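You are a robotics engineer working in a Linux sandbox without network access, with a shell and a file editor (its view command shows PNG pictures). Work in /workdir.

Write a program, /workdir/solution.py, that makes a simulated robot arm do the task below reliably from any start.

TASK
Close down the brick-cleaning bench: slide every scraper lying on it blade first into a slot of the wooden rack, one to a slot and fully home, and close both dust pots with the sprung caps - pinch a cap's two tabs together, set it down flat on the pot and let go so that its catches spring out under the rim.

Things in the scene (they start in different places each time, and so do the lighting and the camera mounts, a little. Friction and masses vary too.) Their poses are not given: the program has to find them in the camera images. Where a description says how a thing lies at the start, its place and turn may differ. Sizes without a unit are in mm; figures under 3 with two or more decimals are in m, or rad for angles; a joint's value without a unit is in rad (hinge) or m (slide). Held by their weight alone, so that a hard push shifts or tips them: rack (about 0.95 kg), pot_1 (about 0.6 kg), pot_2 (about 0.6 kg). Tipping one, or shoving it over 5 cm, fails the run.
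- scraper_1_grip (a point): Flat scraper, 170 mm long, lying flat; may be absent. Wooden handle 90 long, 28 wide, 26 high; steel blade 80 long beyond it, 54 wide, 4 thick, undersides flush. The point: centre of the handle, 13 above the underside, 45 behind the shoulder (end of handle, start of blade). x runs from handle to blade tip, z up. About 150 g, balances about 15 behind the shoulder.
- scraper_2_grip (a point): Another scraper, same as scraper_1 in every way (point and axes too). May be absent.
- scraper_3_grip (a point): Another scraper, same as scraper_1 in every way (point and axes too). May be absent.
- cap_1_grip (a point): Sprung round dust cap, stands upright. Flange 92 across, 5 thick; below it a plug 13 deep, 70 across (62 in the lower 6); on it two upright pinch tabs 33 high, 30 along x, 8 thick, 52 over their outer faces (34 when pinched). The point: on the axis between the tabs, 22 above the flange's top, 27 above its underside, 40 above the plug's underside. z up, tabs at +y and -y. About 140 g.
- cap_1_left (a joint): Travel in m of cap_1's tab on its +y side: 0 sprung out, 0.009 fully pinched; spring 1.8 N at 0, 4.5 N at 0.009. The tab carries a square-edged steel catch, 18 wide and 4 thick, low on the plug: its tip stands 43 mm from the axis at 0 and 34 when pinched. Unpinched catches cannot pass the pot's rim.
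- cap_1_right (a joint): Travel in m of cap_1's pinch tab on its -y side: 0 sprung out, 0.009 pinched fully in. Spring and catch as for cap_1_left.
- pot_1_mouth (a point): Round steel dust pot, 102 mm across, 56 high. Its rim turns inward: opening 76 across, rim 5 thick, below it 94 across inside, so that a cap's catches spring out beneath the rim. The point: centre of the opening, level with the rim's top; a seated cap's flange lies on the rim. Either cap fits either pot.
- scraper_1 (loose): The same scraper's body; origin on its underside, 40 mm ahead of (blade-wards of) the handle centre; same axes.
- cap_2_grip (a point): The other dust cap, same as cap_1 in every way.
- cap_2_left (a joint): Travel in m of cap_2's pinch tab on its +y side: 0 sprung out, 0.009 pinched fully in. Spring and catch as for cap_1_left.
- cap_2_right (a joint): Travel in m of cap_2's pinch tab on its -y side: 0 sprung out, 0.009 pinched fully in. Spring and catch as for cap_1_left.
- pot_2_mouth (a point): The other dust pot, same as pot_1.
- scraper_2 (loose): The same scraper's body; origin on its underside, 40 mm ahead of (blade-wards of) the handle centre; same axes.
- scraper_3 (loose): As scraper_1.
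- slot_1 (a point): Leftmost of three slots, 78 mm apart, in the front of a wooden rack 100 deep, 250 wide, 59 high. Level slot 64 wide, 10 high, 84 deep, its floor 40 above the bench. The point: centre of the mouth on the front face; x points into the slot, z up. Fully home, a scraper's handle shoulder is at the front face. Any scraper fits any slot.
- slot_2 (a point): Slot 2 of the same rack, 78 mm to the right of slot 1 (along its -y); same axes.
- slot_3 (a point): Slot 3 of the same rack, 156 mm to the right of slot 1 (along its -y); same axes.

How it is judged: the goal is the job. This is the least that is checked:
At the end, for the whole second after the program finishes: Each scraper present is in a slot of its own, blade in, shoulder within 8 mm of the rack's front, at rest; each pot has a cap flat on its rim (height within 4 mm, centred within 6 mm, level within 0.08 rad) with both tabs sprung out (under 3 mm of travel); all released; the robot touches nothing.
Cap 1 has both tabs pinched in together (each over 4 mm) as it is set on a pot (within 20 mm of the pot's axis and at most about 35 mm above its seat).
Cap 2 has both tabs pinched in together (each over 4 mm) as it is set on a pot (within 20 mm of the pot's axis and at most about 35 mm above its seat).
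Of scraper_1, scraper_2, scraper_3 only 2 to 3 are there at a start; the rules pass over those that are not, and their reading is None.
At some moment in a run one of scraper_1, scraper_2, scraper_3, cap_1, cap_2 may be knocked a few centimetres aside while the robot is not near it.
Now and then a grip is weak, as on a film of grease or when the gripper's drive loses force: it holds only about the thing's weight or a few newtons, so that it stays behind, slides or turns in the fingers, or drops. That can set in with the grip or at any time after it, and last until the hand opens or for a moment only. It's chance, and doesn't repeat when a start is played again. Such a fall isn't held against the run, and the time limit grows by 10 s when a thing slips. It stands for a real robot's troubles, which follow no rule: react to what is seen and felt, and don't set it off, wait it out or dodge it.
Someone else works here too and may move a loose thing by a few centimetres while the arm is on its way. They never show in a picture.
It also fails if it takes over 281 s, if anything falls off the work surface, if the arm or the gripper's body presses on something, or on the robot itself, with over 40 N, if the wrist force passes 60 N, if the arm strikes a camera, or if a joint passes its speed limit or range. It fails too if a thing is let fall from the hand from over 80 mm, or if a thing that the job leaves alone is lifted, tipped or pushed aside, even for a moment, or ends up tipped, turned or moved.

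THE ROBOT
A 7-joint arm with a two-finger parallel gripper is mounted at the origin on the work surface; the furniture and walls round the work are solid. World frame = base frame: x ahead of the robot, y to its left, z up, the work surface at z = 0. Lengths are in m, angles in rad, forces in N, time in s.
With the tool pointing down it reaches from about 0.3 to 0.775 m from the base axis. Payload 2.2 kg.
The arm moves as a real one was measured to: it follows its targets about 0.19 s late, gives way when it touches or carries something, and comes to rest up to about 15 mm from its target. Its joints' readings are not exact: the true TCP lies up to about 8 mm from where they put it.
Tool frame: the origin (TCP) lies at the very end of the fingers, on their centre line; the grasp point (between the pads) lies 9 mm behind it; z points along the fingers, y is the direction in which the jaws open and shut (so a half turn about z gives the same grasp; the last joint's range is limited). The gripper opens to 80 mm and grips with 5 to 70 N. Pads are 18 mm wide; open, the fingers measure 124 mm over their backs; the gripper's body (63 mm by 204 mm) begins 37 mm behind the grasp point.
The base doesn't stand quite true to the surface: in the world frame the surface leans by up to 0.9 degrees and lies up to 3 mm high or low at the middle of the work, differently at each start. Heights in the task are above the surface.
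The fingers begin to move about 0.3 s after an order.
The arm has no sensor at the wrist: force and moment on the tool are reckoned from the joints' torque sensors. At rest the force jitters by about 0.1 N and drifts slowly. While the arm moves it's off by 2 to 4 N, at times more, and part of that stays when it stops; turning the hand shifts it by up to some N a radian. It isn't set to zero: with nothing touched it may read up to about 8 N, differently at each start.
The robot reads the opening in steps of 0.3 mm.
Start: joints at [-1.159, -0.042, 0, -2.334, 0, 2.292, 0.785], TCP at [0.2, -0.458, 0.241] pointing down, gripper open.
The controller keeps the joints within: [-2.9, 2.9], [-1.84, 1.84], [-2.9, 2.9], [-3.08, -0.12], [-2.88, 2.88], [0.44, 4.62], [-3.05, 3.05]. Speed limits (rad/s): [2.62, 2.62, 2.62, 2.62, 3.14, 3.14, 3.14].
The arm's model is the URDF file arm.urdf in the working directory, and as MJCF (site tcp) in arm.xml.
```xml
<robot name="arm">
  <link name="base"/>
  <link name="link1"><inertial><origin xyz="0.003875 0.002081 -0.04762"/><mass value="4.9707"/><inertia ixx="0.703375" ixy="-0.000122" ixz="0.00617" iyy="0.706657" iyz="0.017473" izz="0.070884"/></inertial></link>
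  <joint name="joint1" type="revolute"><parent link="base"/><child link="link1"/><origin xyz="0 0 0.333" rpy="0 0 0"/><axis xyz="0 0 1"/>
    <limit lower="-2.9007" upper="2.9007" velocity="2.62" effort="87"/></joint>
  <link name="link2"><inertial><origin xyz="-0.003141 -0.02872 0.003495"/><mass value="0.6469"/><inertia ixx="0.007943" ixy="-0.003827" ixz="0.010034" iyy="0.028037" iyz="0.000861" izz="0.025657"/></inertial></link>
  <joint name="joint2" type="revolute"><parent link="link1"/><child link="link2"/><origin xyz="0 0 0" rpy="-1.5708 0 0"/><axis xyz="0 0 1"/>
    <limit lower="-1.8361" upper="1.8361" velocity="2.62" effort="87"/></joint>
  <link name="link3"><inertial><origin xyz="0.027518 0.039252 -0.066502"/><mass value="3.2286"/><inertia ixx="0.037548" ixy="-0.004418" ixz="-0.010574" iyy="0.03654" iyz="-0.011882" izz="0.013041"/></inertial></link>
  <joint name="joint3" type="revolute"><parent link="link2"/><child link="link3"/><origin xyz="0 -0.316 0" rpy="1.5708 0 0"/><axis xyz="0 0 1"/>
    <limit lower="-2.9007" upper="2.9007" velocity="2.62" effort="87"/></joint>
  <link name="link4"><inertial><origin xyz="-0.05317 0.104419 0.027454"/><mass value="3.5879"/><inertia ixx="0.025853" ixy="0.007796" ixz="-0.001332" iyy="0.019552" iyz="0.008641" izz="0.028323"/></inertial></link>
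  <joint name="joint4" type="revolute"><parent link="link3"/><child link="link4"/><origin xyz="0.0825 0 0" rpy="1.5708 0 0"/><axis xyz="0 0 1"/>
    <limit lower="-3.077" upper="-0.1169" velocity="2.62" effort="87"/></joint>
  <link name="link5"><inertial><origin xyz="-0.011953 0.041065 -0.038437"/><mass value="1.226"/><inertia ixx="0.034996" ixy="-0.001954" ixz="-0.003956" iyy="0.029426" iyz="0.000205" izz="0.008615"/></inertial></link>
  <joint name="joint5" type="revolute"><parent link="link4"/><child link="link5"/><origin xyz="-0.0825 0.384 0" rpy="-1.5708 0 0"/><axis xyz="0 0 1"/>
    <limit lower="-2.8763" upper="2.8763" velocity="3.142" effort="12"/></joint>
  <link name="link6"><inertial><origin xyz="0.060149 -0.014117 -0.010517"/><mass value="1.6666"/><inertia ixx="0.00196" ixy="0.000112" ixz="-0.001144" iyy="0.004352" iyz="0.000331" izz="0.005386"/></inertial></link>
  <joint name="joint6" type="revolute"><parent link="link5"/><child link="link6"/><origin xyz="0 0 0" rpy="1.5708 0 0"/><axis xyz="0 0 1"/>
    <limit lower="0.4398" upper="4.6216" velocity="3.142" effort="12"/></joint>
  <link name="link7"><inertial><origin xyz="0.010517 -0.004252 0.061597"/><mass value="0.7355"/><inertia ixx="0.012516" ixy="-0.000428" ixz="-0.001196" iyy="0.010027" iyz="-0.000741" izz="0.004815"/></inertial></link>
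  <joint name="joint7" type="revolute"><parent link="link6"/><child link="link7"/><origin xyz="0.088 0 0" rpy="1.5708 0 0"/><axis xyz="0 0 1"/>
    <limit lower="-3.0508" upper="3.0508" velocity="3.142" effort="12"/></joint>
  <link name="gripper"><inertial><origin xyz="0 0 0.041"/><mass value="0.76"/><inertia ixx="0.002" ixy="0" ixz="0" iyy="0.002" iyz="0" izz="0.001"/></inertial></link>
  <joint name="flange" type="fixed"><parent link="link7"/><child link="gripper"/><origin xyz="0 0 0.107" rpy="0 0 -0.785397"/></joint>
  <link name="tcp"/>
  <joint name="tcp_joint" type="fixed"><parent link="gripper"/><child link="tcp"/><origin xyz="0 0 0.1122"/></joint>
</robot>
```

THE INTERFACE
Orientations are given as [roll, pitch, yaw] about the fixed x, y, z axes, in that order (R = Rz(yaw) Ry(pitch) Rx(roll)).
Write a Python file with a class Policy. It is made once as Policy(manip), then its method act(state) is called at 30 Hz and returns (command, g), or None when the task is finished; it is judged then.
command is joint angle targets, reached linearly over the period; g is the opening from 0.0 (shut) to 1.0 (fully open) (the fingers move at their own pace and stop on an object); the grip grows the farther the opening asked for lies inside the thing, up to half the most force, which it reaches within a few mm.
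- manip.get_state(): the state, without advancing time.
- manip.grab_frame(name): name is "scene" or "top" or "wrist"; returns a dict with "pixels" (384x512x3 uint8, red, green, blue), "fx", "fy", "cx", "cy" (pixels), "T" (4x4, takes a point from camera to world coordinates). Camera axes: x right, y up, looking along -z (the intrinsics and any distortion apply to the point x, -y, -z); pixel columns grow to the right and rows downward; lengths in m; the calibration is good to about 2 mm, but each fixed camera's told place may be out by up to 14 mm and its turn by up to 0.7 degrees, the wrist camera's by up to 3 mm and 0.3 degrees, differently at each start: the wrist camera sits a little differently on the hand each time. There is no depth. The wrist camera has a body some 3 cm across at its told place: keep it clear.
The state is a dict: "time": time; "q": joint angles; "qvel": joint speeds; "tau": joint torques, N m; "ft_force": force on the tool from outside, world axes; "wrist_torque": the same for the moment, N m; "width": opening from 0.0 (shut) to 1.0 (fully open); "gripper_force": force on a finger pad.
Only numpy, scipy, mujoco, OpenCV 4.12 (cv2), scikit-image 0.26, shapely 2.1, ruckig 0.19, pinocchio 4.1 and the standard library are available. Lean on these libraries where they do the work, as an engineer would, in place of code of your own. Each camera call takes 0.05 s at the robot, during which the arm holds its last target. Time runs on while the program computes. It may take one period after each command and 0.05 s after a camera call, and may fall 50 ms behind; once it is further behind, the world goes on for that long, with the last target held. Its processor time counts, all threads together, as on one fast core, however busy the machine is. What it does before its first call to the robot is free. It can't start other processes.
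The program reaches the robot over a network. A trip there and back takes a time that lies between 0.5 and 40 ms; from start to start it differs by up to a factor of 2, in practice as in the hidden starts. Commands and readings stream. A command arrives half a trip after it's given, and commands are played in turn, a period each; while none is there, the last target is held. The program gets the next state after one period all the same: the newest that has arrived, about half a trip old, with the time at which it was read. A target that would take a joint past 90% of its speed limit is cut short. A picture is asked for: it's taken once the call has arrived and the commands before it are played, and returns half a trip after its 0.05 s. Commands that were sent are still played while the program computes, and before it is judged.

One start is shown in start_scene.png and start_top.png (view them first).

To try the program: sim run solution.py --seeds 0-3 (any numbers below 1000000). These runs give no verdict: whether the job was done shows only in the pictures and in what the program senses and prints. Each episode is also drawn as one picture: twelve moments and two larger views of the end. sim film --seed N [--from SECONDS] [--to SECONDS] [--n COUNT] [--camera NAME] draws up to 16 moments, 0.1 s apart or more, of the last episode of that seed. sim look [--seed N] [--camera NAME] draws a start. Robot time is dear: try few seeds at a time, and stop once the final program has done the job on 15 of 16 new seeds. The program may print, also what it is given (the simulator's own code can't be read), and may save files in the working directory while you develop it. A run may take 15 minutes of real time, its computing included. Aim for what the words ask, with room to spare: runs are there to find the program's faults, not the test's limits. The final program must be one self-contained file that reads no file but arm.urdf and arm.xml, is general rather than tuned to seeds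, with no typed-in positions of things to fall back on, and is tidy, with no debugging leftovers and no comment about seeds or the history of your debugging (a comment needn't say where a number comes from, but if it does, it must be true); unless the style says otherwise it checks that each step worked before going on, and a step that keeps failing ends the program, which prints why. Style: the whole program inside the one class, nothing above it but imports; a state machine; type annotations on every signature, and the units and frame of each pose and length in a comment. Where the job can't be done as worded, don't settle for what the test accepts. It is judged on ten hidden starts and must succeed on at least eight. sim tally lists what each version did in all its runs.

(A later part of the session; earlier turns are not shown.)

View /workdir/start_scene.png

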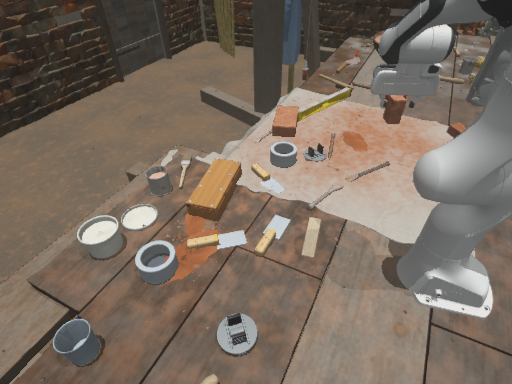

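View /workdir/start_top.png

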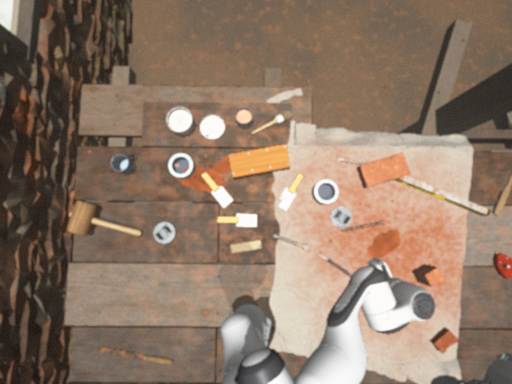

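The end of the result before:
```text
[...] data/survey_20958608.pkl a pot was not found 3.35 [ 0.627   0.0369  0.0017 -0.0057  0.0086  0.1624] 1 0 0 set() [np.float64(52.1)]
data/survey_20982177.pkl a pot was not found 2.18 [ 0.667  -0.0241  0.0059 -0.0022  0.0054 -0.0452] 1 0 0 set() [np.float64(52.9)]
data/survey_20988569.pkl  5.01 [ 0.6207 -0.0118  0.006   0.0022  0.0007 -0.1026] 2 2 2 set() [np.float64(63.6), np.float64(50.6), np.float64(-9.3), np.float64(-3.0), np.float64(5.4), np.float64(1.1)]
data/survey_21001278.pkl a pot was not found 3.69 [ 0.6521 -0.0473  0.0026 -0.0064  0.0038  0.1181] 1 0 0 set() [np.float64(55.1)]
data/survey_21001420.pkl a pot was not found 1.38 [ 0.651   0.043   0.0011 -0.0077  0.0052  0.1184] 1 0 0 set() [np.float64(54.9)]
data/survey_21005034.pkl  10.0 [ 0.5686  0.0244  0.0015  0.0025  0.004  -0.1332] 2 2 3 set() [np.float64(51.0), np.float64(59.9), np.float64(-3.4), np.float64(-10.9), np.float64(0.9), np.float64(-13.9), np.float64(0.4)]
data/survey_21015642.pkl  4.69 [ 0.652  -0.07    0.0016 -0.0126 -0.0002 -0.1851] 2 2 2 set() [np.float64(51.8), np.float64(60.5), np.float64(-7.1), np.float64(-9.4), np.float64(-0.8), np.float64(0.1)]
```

View /tmp/m.png

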